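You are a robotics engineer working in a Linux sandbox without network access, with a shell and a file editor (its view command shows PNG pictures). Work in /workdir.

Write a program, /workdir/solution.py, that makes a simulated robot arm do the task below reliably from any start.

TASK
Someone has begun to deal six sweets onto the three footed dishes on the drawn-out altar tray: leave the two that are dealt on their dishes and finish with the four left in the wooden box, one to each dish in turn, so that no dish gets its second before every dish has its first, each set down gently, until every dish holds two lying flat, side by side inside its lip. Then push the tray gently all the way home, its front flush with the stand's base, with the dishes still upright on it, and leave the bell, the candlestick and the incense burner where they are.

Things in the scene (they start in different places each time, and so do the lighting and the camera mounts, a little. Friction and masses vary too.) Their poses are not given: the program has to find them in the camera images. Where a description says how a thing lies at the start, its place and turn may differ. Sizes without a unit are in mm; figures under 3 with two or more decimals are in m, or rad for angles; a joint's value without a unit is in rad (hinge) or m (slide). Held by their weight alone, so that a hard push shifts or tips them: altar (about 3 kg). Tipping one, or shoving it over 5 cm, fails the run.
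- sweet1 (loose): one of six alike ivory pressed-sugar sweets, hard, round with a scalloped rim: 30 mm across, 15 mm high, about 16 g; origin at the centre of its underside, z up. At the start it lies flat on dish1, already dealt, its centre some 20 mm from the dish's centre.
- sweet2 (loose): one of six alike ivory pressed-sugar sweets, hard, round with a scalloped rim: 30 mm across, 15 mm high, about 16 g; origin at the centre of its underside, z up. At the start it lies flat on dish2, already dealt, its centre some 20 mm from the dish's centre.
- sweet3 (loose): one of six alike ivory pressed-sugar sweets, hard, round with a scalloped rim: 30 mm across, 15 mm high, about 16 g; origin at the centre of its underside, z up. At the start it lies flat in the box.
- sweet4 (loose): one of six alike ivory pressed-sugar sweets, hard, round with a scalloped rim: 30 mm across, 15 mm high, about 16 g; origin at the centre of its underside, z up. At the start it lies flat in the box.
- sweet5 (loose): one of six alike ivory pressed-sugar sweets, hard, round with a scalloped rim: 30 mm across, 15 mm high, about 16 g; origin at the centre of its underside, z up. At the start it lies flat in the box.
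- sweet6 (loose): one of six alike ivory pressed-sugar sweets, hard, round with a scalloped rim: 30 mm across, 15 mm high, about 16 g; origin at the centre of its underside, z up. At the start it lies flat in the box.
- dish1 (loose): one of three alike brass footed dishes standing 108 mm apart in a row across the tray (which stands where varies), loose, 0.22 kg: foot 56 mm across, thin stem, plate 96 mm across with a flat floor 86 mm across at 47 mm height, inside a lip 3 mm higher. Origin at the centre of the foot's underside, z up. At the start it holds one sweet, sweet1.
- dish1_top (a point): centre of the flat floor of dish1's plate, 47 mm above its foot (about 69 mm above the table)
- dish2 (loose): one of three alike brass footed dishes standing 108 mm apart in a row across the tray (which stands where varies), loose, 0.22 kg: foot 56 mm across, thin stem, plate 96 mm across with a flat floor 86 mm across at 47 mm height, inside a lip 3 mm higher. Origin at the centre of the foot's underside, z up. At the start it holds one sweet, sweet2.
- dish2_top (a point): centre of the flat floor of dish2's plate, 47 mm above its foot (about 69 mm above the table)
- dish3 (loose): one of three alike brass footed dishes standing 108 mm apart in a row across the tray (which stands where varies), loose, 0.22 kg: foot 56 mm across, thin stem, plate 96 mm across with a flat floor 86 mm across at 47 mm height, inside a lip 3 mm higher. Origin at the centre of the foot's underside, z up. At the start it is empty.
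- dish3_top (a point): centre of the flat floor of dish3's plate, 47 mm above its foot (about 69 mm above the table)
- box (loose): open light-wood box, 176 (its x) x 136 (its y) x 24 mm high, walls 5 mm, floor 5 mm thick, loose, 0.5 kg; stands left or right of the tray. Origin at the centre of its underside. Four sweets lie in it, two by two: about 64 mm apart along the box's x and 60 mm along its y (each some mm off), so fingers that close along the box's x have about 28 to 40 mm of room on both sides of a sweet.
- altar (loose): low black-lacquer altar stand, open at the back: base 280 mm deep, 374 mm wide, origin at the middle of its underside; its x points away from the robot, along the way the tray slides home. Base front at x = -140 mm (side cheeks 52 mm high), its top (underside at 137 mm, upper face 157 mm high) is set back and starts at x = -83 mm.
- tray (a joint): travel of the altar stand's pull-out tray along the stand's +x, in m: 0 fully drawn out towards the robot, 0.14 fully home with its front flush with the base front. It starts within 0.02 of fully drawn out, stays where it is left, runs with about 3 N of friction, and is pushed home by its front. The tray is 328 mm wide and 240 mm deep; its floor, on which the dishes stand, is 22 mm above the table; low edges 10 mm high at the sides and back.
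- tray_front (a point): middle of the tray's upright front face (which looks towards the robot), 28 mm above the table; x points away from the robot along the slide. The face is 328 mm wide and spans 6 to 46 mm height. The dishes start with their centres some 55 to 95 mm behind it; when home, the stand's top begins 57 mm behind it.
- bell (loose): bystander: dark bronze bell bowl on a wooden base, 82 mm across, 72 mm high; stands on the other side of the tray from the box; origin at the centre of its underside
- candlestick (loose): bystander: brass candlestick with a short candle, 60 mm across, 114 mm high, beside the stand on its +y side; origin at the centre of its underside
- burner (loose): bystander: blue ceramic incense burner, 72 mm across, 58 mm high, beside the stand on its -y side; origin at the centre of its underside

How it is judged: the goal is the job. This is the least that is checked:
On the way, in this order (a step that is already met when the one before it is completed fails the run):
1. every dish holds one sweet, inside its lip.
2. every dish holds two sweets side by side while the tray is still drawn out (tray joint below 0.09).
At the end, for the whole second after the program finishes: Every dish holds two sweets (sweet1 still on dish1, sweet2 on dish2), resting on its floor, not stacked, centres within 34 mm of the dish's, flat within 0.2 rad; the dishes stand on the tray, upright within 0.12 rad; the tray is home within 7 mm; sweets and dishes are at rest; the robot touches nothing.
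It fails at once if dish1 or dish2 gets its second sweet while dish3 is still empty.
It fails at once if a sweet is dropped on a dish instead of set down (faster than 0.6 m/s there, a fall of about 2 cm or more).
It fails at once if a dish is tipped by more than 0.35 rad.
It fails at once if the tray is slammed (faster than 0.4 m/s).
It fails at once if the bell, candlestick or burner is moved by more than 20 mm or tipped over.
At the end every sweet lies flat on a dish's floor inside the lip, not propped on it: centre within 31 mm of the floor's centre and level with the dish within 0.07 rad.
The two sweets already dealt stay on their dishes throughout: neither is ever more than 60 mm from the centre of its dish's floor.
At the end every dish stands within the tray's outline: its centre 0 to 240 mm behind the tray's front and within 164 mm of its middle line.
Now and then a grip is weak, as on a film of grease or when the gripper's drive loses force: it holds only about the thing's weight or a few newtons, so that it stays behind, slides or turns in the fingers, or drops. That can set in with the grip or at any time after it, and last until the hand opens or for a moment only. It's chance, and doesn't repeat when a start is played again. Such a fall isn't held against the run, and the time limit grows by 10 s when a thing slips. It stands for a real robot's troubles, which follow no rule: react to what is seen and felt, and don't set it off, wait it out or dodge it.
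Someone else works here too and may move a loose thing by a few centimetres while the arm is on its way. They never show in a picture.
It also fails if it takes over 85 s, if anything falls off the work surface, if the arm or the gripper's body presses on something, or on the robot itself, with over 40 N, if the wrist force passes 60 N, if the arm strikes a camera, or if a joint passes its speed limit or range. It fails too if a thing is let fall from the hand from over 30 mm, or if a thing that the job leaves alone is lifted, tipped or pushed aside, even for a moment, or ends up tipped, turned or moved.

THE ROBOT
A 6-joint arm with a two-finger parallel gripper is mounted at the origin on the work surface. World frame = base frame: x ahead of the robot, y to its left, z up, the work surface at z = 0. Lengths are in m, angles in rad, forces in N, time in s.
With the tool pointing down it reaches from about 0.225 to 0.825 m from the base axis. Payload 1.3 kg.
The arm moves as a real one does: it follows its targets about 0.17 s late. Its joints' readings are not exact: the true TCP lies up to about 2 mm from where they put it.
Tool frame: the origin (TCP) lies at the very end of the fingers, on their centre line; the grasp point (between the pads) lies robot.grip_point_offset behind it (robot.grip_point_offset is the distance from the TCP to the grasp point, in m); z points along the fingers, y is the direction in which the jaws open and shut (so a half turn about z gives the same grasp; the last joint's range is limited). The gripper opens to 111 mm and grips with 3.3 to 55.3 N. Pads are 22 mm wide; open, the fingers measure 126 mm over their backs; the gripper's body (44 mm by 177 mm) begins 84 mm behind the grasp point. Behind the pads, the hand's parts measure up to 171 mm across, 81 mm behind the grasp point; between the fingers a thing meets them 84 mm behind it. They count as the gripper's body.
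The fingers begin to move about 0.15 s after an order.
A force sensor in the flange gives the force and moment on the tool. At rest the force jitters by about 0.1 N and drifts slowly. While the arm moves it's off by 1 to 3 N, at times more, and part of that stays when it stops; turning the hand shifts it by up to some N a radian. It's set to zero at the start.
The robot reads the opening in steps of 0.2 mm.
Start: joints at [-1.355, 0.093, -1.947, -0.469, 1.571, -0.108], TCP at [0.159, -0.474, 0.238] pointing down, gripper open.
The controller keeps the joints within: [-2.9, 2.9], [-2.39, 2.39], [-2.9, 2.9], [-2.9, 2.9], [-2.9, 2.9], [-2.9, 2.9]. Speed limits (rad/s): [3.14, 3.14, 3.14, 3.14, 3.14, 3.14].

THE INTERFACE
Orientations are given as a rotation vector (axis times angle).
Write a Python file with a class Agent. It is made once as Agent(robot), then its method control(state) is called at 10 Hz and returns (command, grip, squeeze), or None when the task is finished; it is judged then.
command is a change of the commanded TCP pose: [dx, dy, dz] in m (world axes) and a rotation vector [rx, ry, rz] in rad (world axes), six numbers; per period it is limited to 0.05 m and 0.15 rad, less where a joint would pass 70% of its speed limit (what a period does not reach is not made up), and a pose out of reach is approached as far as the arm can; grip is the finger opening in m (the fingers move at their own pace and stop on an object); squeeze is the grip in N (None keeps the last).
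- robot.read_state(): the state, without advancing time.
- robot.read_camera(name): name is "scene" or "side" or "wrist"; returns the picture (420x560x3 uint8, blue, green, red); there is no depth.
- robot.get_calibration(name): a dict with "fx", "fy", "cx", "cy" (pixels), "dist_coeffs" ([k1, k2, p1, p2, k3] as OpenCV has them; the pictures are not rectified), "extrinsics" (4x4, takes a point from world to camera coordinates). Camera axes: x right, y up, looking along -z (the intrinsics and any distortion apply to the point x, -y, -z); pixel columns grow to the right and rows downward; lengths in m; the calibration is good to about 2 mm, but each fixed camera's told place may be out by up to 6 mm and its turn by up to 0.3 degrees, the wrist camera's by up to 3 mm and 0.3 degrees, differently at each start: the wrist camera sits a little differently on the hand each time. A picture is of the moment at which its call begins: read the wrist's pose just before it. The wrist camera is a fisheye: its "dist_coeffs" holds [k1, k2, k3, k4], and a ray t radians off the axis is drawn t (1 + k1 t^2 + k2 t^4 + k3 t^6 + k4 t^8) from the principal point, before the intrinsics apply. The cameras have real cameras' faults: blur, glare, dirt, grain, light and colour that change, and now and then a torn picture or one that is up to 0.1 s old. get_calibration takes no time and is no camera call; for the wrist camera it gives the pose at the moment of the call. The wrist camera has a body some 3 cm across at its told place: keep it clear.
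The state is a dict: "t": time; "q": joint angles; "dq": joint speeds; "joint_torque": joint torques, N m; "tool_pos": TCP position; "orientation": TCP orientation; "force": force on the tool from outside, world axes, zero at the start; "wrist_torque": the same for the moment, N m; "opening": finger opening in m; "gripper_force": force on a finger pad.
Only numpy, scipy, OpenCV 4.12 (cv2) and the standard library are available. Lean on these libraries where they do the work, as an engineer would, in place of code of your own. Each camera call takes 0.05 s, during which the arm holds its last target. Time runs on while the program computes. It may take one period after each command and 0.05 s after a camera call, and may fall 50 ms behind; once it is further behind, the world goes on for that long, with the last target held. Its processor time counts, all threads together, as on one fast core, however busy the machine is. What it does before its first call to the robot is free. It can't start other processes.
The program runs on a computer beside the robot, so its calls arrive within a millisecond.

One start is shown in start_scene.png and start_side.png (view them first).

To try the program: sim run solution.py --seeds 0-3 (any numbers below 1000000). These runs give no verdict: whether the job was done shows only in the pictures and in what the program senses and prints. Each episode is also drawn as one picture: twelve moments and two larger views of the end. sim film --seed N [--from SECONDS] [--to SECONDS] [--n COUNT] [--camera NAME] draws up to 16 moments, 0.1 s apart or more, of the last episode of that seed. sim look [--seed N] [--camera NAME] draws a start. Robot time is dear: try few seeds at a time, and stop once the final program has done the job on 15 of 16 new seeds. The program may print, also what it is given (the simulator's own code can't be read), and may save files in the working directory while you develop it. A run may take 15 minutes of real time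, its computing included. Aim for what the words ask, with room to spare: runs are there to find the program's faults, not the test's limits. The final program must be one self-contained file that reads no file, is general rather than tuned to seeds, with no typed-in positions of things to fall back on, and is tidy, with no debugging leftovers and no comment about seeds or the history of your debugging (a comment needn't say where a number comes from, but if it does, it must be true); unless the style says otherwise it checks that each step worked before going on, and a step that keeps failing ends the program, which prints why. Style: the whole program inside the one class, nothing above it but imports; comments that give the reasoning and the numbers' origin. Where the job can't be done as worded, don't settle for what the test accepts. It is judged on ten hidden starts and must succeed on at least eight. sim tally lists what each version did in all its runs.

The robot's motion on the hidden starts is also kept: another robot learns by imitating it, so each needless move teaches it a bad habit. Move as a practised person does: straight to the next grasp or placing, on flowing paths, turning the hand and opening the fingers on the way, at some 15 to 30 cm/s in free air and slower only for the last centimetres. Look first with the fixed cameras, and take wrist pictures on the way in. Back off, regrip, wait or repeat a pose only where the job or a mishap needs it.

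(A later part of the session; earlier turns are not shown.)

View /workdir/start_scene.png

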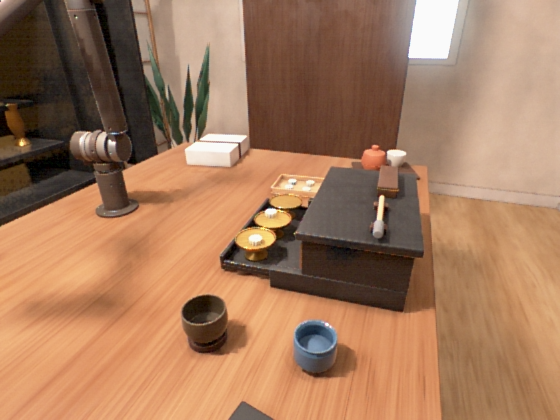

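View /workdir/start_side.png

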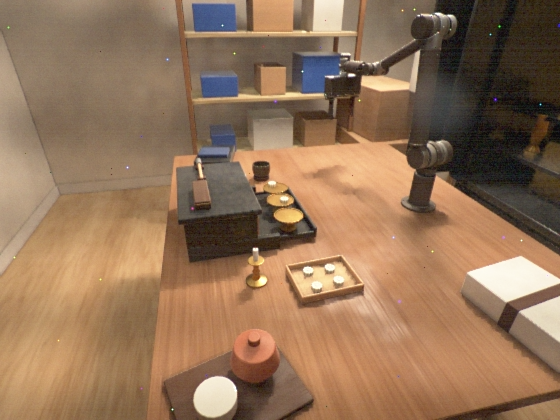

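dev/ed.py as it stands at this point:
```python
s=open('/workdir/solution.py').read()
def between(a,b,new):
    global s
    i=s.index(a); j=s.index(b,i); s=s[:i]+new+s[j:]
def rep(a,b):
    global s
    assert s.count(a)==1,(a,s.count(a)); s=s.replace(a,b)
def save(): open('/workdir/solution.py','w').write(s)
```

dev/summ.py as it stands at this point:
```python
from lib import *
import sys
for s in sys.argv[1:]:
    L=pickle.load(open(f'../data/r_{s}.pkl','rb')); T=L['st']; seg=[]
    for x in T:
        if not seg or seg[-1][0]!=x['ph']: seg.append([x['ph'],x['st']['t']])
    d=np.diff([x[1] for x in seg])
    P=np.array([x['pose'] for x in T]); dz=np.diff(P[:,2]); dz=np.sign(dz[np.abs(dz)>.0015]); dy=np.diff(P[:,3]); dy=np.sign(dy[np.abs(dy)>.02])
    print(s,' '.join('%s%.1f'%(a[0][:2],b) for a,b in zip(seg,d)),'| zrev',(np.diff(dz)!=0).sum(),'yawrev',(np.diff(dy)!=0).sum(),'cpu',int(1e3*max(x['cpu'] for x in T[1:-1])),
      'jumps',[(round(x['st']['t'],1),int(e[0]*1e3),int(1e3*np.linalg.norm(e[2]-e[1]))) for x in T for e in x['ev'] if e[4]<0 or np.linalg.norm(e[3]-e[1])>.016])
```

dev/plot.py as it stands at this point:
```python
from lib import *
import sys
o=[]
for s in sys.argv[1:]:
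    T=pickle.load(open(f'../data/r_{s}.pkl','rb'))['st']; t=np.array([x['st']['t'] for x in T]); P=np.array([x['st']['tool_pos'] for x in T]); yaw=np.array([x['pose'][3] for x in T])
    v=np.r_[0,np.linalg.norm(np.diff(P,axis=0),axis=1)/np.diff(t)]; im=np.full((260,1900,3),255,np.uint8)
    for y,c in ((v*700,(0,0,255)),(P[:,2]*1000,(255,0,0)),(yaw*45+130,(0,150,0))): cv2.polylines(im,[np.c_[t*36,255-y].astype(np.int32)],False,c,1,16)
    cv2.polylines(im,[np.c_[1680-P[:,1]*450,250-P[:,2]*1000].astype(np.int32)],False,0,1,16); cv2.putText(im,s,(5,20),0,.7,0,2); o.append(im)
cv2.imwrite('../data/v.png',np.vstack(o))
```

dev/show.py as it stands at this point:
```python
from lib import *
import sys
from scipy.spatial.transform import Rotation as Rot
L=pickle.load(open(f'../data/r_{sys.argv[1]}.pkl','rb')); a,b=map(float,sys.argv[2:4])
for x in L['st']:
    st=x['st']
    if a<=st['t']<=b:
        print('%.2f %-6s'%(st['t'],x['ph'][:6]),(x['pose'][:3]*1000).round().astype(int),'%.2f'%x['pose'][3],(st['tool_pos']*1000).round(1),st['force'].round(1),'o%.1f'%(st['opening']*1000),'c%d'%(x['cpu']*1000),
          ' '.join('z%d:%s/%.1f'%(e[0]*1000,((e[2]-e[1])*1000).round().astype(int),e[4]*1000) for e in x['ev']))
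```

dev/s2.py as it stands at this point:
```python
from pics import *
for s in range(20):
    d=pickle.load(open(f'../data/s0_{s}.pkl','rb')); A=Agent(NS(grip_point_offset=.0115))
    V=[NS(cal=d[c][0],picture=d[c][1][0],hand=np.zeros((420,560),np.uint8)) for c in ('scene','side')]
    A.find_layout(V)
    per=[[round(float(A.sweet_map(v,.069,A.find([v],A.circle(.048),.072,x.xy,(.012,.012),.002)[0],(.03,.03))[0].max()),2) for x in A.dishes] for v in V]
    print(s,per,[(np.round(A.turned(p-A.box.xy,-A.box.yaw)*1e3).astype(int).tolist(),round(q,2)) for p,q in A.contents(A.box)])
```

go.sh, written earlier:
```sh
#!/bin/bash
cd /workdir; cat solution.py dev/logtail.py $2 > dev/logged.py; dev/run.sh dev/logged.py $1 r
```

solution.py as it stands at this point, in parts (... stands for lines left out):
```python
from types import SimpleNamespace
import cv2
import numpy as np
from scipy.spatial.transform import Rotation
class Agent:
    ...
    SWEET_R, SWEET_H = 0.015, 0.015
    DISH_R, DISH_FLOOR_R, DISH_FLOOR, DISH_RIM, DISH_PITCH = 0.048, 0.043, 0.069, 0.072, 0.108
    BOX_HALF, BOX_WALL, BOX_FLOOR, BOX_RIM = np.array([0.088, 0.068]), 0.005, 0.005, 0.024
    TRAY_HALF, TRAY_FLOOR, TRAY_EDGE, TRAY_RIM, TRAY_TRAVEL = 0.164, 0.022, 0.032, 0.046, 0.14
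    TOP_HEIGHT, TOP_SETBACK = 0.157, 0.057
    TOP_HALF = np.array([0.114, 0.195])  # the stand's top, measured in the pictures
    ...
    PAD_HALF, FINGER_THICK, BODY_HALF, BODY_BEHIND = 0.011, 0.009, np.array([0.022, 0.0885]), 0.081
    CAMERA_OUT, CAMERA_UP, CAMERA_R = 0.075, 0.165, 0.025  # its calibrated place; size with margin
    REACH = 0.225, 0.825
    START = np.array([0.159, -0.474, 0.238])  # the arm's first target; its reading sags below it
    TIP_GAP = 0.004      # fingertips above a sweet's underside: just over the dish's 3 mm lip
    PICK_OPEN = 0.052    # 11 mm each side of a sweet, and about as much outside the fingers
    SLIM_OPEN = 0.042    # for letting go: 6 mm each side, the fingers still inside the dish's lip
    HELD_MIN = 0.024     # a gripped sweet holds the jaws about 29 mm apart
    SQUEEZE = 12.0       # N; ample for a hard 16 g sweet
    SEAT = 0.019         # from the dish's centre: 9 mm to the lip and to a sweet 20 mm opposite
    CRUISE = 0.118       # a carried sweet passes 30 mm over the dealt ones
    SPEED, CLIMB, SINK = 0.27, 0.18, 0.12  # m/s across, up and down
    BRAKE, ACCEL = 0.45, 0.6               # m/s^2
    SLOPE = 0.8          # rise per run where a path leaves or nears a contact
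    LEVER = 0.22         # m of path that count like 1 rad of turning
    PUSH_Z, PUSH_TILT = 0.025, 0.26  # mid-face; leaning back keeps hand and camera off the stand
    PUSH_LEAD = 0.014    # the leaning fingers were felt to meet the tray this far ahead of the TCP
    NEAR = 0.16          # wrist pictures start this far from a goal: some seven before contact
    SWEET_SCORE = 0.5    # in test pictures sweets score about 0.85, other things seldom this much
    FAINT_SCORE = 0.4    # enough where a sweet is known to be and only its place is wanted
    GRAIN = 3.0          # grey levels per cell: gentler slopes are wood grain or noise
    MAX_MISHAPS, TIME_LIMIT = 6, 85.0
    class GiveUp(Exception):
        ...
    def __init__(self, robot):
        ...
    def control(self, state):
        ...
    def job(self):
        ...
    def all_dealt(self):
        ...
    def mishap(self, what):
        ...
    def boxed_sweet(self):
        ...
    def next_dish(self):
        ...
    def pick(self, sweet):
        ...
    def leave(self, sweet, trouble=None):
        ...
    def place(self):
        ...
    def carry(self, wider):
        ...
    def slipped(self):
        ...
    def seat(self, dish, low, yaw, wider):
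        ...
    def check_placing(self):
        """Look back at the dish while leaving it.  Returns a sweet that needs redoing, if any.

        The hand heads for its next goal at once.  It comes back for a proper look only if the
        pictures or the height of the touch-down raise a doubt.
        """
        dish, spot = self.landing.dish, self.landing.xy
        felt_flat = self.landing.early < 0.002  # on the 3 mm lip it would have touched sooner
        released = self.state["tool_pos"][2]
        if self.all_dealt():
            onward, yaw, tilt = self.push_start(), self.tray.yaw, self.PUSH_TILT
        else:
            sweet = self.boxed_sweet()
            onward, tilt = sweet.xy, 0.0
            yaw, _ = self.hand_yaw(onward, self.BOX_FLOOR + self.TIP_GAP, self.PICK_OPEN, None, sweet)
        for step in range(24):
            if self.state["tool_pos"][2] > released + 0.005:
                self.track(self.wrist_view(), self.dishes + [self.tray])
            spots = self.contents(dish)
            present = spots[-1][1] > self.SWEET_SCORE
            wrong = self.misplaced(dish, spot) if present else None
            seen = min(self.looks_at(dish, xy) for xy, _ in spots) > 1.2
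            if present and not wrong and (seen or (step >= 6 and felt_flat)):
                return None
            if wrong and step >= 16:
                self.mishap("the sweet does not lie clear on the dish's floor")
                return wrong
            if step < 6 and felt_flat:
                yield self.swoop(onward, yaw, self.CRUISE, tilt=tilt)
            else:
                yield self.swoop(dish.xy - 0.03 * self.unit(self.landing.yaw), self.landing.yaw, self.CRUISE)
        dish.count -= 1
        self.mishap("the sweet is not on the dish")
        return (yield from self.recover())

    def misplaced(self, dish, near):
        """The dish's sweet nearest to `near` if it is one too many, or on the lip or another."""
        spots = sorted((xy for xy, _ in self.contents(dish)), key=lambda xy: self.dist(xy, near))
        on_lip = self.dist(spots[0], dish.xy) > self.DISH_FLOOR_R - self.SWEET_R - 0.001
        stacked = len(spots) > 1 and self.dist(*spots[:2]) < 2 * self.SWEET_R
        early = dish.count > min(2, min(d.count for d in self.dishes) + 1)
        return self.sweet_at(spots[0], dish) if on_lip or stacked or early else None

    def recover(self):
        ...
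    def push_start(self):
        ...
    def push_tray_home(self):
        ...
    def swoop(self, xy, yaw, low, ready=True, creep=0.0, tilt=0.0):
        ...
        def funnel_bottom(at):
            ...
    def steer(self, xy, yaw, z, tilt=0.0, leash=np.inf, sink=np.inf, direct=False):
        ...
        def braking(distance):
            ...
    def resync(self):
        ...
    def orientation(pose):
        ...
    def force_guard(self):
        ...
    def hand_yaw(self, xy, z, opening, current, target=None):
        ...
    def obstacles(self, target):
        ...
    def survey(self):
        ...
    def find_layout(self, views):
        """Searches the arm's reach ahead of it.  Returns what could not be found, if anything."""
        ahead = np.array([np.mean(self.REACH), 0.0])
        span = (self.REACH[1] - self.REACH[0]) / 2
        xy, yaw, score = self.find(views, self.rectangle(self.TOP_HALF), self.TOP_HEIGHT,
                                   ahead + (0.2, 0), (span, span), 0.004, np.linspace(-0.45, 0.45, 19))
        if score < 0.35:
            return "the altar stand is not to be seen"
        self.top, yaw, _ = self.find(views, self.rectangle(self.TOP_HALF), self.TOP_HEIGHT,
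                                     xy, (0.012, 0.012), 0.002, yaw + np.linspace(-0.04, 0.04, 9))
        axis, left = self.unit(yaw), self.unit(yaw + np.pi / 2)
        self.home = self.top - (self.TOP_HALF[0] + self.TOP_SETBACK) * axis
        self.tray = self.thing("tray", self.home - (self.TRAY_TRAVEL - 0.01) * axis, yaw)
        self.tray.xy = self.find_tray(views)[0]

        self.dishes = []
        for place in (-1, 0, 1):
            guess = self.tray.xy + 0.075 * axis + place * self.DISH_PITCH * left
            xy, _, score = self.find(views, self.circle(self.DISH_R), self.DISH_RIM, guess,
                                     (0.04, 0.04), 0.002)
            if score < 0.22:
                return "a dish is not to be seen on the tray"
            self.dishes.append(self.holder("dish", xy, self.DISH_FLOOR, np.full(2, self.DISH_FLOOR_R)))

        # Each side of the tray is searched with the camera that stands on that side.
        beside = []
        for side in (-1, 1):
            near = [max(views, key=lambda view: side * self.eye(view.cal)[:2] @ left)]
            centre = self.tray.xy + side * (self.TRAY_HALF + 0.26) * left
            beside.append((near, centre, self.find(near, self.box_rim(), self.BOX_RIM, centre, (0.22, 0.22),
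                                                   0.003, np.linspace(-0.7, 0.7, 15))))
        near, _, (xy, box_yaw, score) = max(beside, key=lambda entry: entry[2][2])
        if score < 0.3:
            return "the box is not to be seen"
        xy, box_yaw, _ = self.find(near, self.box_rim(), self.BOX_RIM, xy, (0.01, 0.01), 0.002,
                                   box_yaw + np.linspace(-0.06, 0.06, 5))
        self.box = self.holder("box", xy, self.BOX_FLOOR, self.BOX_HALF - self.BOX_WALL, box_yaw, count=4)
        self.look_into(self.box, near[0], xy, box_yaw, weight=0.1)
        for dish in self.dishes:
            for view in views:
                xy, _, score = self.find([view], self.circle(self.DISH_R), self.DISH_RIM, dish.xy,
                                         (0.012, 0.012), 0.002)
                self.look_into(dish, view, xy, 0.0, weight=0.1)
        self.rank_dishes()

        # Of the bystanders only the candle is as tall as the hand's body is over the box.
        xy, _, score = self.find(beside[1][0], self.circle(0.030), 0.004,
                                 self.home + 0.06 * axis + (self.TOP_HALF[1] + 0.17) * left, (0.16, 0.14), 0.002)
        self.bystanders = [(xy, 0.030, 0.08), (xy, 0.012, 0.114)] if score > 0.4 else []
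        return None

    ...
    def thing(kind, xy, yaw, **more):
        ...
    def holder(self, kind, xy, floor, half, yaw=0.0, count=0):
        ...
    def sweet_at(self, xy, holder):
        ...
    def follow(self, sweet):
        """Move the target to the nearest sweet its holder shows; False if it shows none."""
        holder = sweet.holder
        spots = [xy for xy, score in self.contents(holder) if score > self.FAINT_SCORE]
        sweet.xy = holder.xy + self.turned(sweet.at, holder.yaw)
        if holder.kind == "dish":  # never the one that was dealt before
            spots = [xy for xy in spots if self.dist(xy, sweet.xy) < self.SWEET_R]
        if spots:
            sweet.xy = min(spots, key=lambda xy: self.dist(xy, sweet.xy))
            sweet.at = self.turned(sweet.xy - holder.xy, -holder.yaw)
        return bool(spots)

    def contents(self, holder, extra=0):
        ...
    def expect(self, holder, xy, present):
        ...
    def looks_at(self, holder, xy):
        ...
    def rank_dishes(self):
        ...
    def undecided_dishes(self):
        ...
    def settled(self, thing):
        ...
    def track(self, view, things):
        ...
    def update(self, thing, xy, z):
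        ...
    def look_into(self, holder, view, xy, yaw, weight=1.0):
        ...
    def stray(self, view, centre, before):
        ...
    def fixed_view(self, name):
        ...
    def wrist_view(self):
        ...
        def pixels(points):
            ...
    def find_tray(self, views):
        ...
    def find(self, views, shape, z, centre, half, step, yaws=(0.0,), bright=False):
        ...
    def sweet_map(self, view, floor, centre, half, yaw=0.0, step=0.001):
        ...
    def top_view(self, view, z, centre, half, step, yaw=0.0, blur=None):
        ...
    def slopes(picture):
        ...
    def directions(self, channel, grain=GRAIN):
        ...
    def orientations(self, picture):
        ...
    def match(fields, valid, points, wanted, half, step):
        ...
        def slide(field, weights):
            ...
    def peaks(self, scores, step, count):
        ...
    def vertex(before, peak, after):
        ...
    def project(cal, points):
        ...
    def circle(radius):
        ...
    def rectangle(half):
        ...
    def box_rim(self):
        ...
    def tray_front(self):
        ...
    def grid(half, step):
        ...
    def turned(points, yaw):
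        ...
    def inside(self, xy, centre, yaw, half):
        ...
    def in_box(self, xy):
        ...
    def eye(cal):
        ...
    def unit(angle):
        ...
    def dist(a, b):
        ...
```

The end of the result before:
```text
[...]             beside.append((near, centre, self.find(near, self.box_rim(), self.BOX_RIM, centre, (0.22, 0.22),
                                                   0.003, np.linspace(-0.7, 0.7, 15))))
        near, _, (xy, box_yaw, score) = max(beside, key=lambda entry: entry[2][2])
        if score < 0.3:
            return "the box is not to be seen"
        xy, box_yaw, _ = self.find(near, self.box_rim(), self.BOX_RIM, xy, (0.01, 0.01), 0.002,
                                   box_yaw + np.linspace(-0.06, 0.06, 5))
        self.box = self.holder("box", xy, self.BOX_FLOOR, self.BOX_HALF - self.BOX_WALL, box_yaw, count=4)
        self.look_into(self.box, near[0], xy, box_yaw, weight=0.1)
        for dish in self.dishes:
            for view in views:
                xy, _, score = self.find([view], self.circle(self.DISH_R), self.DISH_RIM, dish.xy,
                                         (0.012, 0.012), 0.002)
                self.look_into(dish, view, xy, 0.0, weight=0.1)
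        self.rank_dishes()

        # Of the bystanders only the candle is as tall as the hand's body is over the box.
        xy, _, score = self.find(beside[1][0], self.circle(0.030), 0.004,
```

```bash
cd /workdir/dev; python3 - <<'E'
from ed import *
rep("present = spots[-1][1] > self.SWEET_SCORE","present = spots[-1][1] > self.FAINT_SCORE")
rep("""        early = dish.count > min(2, min(d.count for d in self.dishes) + 1)
        return self.sweet_at(spots[0], dish) if on_lip or stacked or early else None""","""        out_of_turn = dish.count > min(2, min(d.count for d in self.dishes) + 1)
        return self.sweet_at(spots[0], dish) if on_lip or stacked or out_of_turn else None""")
rep("beside.append((near, centre, self.find(near, self.box_rim(), self.BOX_RIM, centre, (0.22, 0.22),\n                                                   0.003, np.linspace(-0.7, 0.7, 15))))","beside.append((near, self.find(near, self.box_rim(), self.BOX_RIM, centre, (0.22, 0.22),\n                                           0.003, np.linspace(-0.7, 0.7, 15))))")
rep("near, _, (xy, box_yaw, score) = max(beside, key=lambda entry: entry[2][2])","near, (xy, box_yaw, score) = max(beside, key=lambda entry: entry[1][2])")
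save()
E
cat > d2.py <<'E'

Logged = Agent
class Agent(Logged):
    # dev only: falsifies beliefs mid-approach, as if things had been moved
    done=set()
    def control(s, st):
        if s.box is not None:
            n=sum(d.count for d in s.dishes); p=st['tool_pos']
            def once(k):
                if k in s.done: return False
                s.done.add(k); print('shift',k,round(st['t'],1)); return True
            if not s.holding and n==3 and s.dist(p[:2],s.box.xy)<.09 and once('box'):
                s.box.xy=s.box.xy+[.03,-.025]; s.box.yaw+=.12
            if not s.holding and n==4 and s.dist(p[:2],s.box.xy)<.09 and once('sweet'):
                s.box.evidence=np.roll(s.box.evidence,(22,-8),(0,1))
            if s.holding and n==4 and s.dist(p[:2],s.next_dish().xy)<.06 and once('dish'):
                s.next_dish().xy=s.next_dish().xy+[.028,.005]
            if not s.holding and n==5 and s.dist(p[:2],s.box.xy)<.06 and p[2]<.075 and once('late box'):
                s.box.xy=s.box.xy+[-.02,.03]
        return Logged.control(s,st)
E
cat > d3.py <<'E'

Logged = Agent
class Agent(Logged):
    def survey(s):
        Logged.survey(s); s.box.evidence*=0; s.box.weight[:]=.02
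E
./go.sh 14 dev/d2.py; ./go.sh 16 dev/d2.py; ./go.sh 0 dev/d3.py; ./go.sh 5; python3 summ.py 14 16 0 5; python3 plot.py 14 16 0 5
```

View /workdir/data/v.png

```text
seed 14: ran (36.62 s, 0.42 s of it while the program computed)
  peaks (forces smoothed over 0.04 s; joint_speed as a share of its limit): {'wrist_N': 12.52, 'joint_speed': 0.31}
  printed:
    shift box 10.5
    shift sweet 17.7
    shift dish 21.1
    shift late box 25.6
    Done: two sweets on every dish and the tray is home.
    FINAL [[([17.0, 11.0], 0.89), ([-14.0, -10.0], 0.86)], [([2.0, 20.0], 0.89), ([-1.0, -20.0], 0.81)], [([-3.0, 17.0], 0.84), ([5.0, -19.0], 0.83)]]
seed 14 drawn, picture: /workdir/pics/film_51_14.png
1 run
seed 16: ran (35.25 s, 0.3 s of it while the program computed)
  peaks (forces smoothed over 0.04 s; joint_speed as a share of its limit): {'wrist_N': 16.69, 'joint_speed': 0.37}
  printed:
    shift box 8.5
    shift sweet 15.9
    shift dish 19.4
    shift late box 24.2
    Done: two sweets on every dish and the tray is home.
    FINAL [[([10.0, 16.0], 0.84), ([-9.0, -18.0], 0.79)], [([-8.0, -19.0], 0.87), ([9.0, 16.0], 0.85)], [([20.0, -6.0], 0.88), ([-15.0, 6.0], 0.85)]]
seed 16 drawn, picture: /workdir/pics/film_52_16.png
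1 run
seed 0: ran (42.91 s, 0.51 s of it while the program computed)
  peaks (forces smoothed over 0.04 s; joint_speed as a share of its limit): {'wrist_N': 12.74, 'joint_speed': 0.38}
  printed:
    22.4 s: the jaws did not close on a sweet
    Done: two sweets on every dish and the tray is home.
    FINAL [[([14.0, 14.0], 0.84), ([-12.0, -13.0], 0.76)], [([7.0, -18.0], 0.84), ([-6.0, 18.0], 0.79)], [([0.0, 20.0], 0.83), ([2.0, -20.0], 0.71)]]
seed 0 drawn, picture: /workdir/pics/film_53_0.png
1 run
seed 5: ran (36.24 s, 0.29 s of it while the program computed)
  peaks (forces smoothed over 0.04 s; joint_speed as a share of its limit): {'wrist_N': 16.77, 'joint_speed': 0.35}
  printed:
    Done: two sweets on every dish and the tray is home.
    FINAL [[([11.0, 19.0], 0.78), ([-9.0, -16.0], 0.7)], [([16.0, 8.0], 0.89), ([-16.0, -9.0], 0.8)], [([5.0, 18.0], 0.84), ([-3.0, -18.0], 0.73)]]
seed 5 drawn, picture: /workdir/pics/film_54_5.png
1 run
14 pi5.4 ca2.9 pl0.3 ch0.5 pi3.2 ca3.2 pl0.3 ch0.4 pi3.2 ca3.7 pl0.3 ch0.4 pi3.0 ca2.5 pl0.3 ch0.5 pu5.2 | zrev 18 yawrev 7 cpu 67 jumps [(10.5, 1, 43), (10.7, 24, 39), (10.8, 24, 39), (10.8, 1, 42), (17.7, 1, 23), (17.8, 1, 22), (21.4, 72, 23), (21.5, 72, 24), (25.6, 24, 36), (25.6, 1, 36), (25.8, 24, 37), (25.8, 1, 36), (28.4, 46, 14)]
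16 pi3.1 ca3.0 pl0.3 ch0.5 pi3.5 ca3.2 pl0.3 ch0.5 pi3.3 ca3.9 pl0.3 ch0.5 pi3.1 ca2.6 pl0.3 ch0.4 pu5.2 | zrev 18 yawrev 4 cpu 75 jumps [(8.5, 24, 39), (8.5, 1, 38), (8.6, 24, 38), (8.6, 1, 37), (15.9, 1, 22), (16.1, 1, 22), (19.9, 72, 17), (20.0, 72, 17), (24.2, 24, 36), (24.2, 1, 36), (24.3, 24, 36), (24.3, 1, 36)]
0 pi9.5 ca2.8 pl0.3 ch0.4 pi2.8 ca2.8 pl0.3 ch0.4 pi3.2 re2.6 pi2.3 ca2.7 pl0.3 ch0.8 pi1.9 ca2.1 pl0.3 ch0.8 pu5.3 | zrev 22 yawrev 7 cpu 119 jumps [(3.7, 1, 69), (6.0, 1, 29), (6.9, 1, 100), (19.3, 1, 68)]
5 pi5.8 ca2.8 pl0.3 ch0.5 pi2.9 ca3.2 pl0.3 ch0.5 pi3.2 ca2.8 pl0.3 ch0.5 pi3.3 ca2.6 pl0.3 ch0.4 pu5.1 | zrev 16 yawrev 7 cpu 54 jumps [(3.8, 1, 35)]
```

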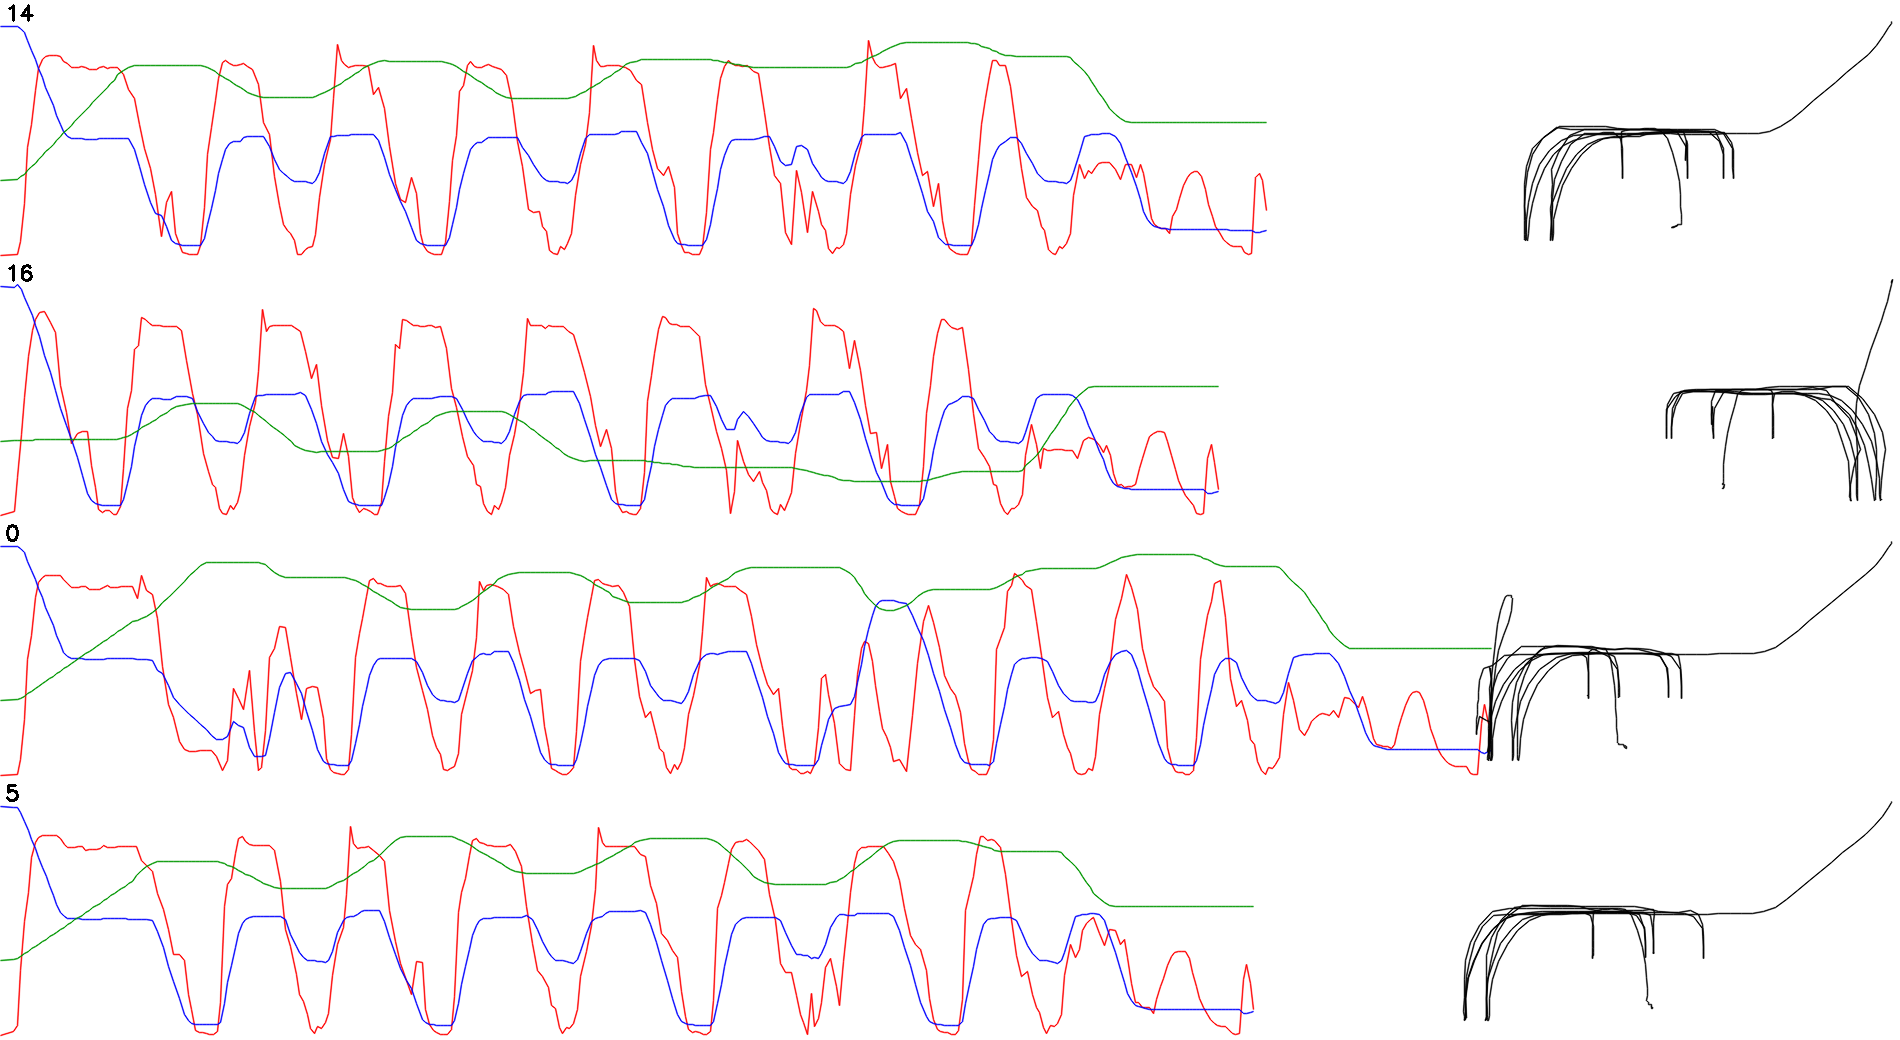

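```bash
cd /workdir/dev; python3 show.py 5 21.6 23.8 | cut -c1-140; python3 - <<'E'
from ed import *
rep("""        self.box = self.holder("box", xy, self.BOX_FLOOR, self.BOX_HALF - self.BOX_WALL, box_yaw, count=4)
""","""        inner = self.BOX_HALF - self.BOX_WALL - self.SWEET_R + 0.002  # where a sweet's centre can be
        self.box = self.holder("box", xy, self.BOX_FLOOR, inner, box_yaw, count=4)
""")
between("        spots = [xy for xy, score in self.contents(holder) if score > self.FAINT_SCORE]","        if spots:\n",'''        sweet.xy = holder.xy + self.turned(sweet.at, holder.yaw)
        spots = [xy for xy, score in self.contents(holder, extra=2)
                 if score > self.FAINT_SCORE and self.dist(xy, sweet.xy) < self.SWEET_R]
        if not spots and holder.kind == "box":  # it has been moved; any clear one will do
            spots = [xy for xy, score in self.contents(holder) if score > self.SWEET_SCORE + 0.1]
''')
rep('"""Move the target to the nearest sweet its holder shows; False if it shows none."""','"""Keep the target on the sweet that its holder shows there; False if it shows none."""')
save()
E
python3 s2.py | sed -n '1p;6p;9p'; ./go.sh 0 dev/d3.py;  python3 summ.py 0
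```

```text
21.68 carry  [535  59  85] 0.46 [536.5  66.1 114.6] [-1.6 -4.   0.8] o28.5 c30 z72:[0 0]/1.3 z72:[ 0 -2]/1.3 z72:[ 1 -3]/1.5 z46:[2 0]/1.3
21.83 carry  [535  59  78] 0.46 [535.4  60.5 102.5] [-0.5 -4.  -0.6] o28.5 c26 z72:[0 1]/1.0 z72:[0 1]/1.0 z72:[0 1]/1.2 z46:[-1  0]/1.1
21.98 carry  [534  60  74] 0.46 [534.8  59.1  89.3] [-1.1 -4.7 -1.6] o28.5 c29 z72:[0 1]/1.0 z72:[-1  0]/0.9 z72:[0 0]/1.0 z46:[0 0]/1.1
22.13 carry  [534  60  72] 0.46 [534.8  59.2  80.8] [-2.  -3.3 -1.3] o28.5 c1 
22.23 carry  [534  60  76] 0.46 [537.5  59.4  80.1] [-3.1 -3.5  7.4] o28.5 c0 
22.33 place  [534  60  81] 0.46 [539.4  59.5  80. ] [-3.7 -3.9 11.3] o28.8 c0 
22.43 place  [534  60  81] 0.46 [539.3  59.5  80. ] [-3.3 -4.  11.2] o28.8 c0 
22.53 place  [534  60  81] 0.46 [534.6  59.   76.4] [-3.  -5.2 -1.4] o32.1 c0 
22.63 check_ [534  60  87] 0.46 [534.3  60.   77.1] [ 0.6 -4.3  0.8] o40.6 c3 
22.73 check_ [534  60  99] 0.46 [532.   59.7  76.8] [-0.9 -4.  -1.6] o41.9 c1 
22.83 check_ [529  57 110] 0.46 [531.3  59.3  81.4] [-1.7 -4.9 -1.7] o41.9 c1 
22.93 check_ [526  55 118] 0.46 [531.6  59.3  91. ] [-1.6 -3.9 -1.3] o41.9 c37 z72:[0 1]/1.1 z72:[0 0]/0.8 z72:[0 0]/1.0 z46:[0 0]/1.1
23.08 pick   [522  65 118] 0.49 [530.2  58.5 107.2] [-0.7 -3.8 -1.2] o41.9 c28 z72:[-1 -1]/1.1 z72:[-1  0]/0.9 z72:[-1  0]/1.0 z46:[-2  0]/1
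23.23 pick   [519  77 118] 0.52 [527.9  55.8 117. ] [-1.7 -4.7 -0.1] o41.9 c4 z1:[0 0]/0.8
23.33 pick   [517  95 118] 0.56 [527.1  58.7 120.1] [-0.8 -5.1 -0.2] o45.5 c3 z1:[0 0]/0.8
23.43 pick   [514 118 118] 0.61 [524.1  68.8 120.5] [-0.1 -5.5 -0.8] o51.3 c1 z1:[0 0]/0.8
23.53 pick   [511 145 118] 0.68 [520.3  84.2 119.5] [-1.7 -4.4 -1.3] o52.0 c1 z1:[0 0]/0.8
23.63 pick   [508 172 118] 0.74 [516.6 104.3 119.5] [-2.  -5.7 -0.4] o52.0 c4 z1:[0 0]/0.8
23.73 pick   [506 199 118] 0.80 [511.1 128.2 119.3] [-2.8 -5.3 -2.1] o52.0 c4 z1:[0 0]/0.8
0 [[0.25, 0.28, 0.48], [0.02, 0.76, 0.78]] [([-34, 28], 0.72), ([28, -36], 0.72), ([31, 19], 0.72), ([-35, -33], 0.72)]
5 [[0.68, 0.36, 0.69], [0.64, 0.12, 0.77]] [([70, 51], 0.39), ([-40, -36], 0.29), ([-61, 51], 0.28), ([0, 50], 0.25)]
8 [[0.48, 0.43, 0.06], [0.68, 0.69, 0.1]] [([-29, 36], 0.43), ([31, 27], 0.36), ([31, -28], 0.34), ([70, 39], 0.34)]
seed 0: ran (34.53 s, 0.38 s of it while the program computed)
  peaks (forces smoothed over 0.04 s; joint_speed as a share of its limit): {'wrist_N': 12.39, 'joint_speed': 0.38}
  printed:
    Done: two sweets on every dish and the tray is home.
    FINAL [[([15.0, 14.0], 0.83), ([-13.0, -13.0], 0.72)], [([7.0, -18.0], 0.8), ([-6.0, 18.0], 0.78)], [([-0.0, 20.0], 0.82), ([2.0, -19.0], 0.69)]]
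seed 0 drawn, picture: /workdir/pics/film_55_0.png
1 run
0 pi6.1 ca2.7 pl0.3 ch0.4 pi2.8 ca2.8 pl0.3 ch0.4 pi2.9 ca2.2 pl0.3 ch0.8 pi2.2 ca2.4 pl0.3 ch0.6 pu5.5 | zrev 18 yawrev 5 cpu 50 jumps [(3.9, 1, 38)]
```

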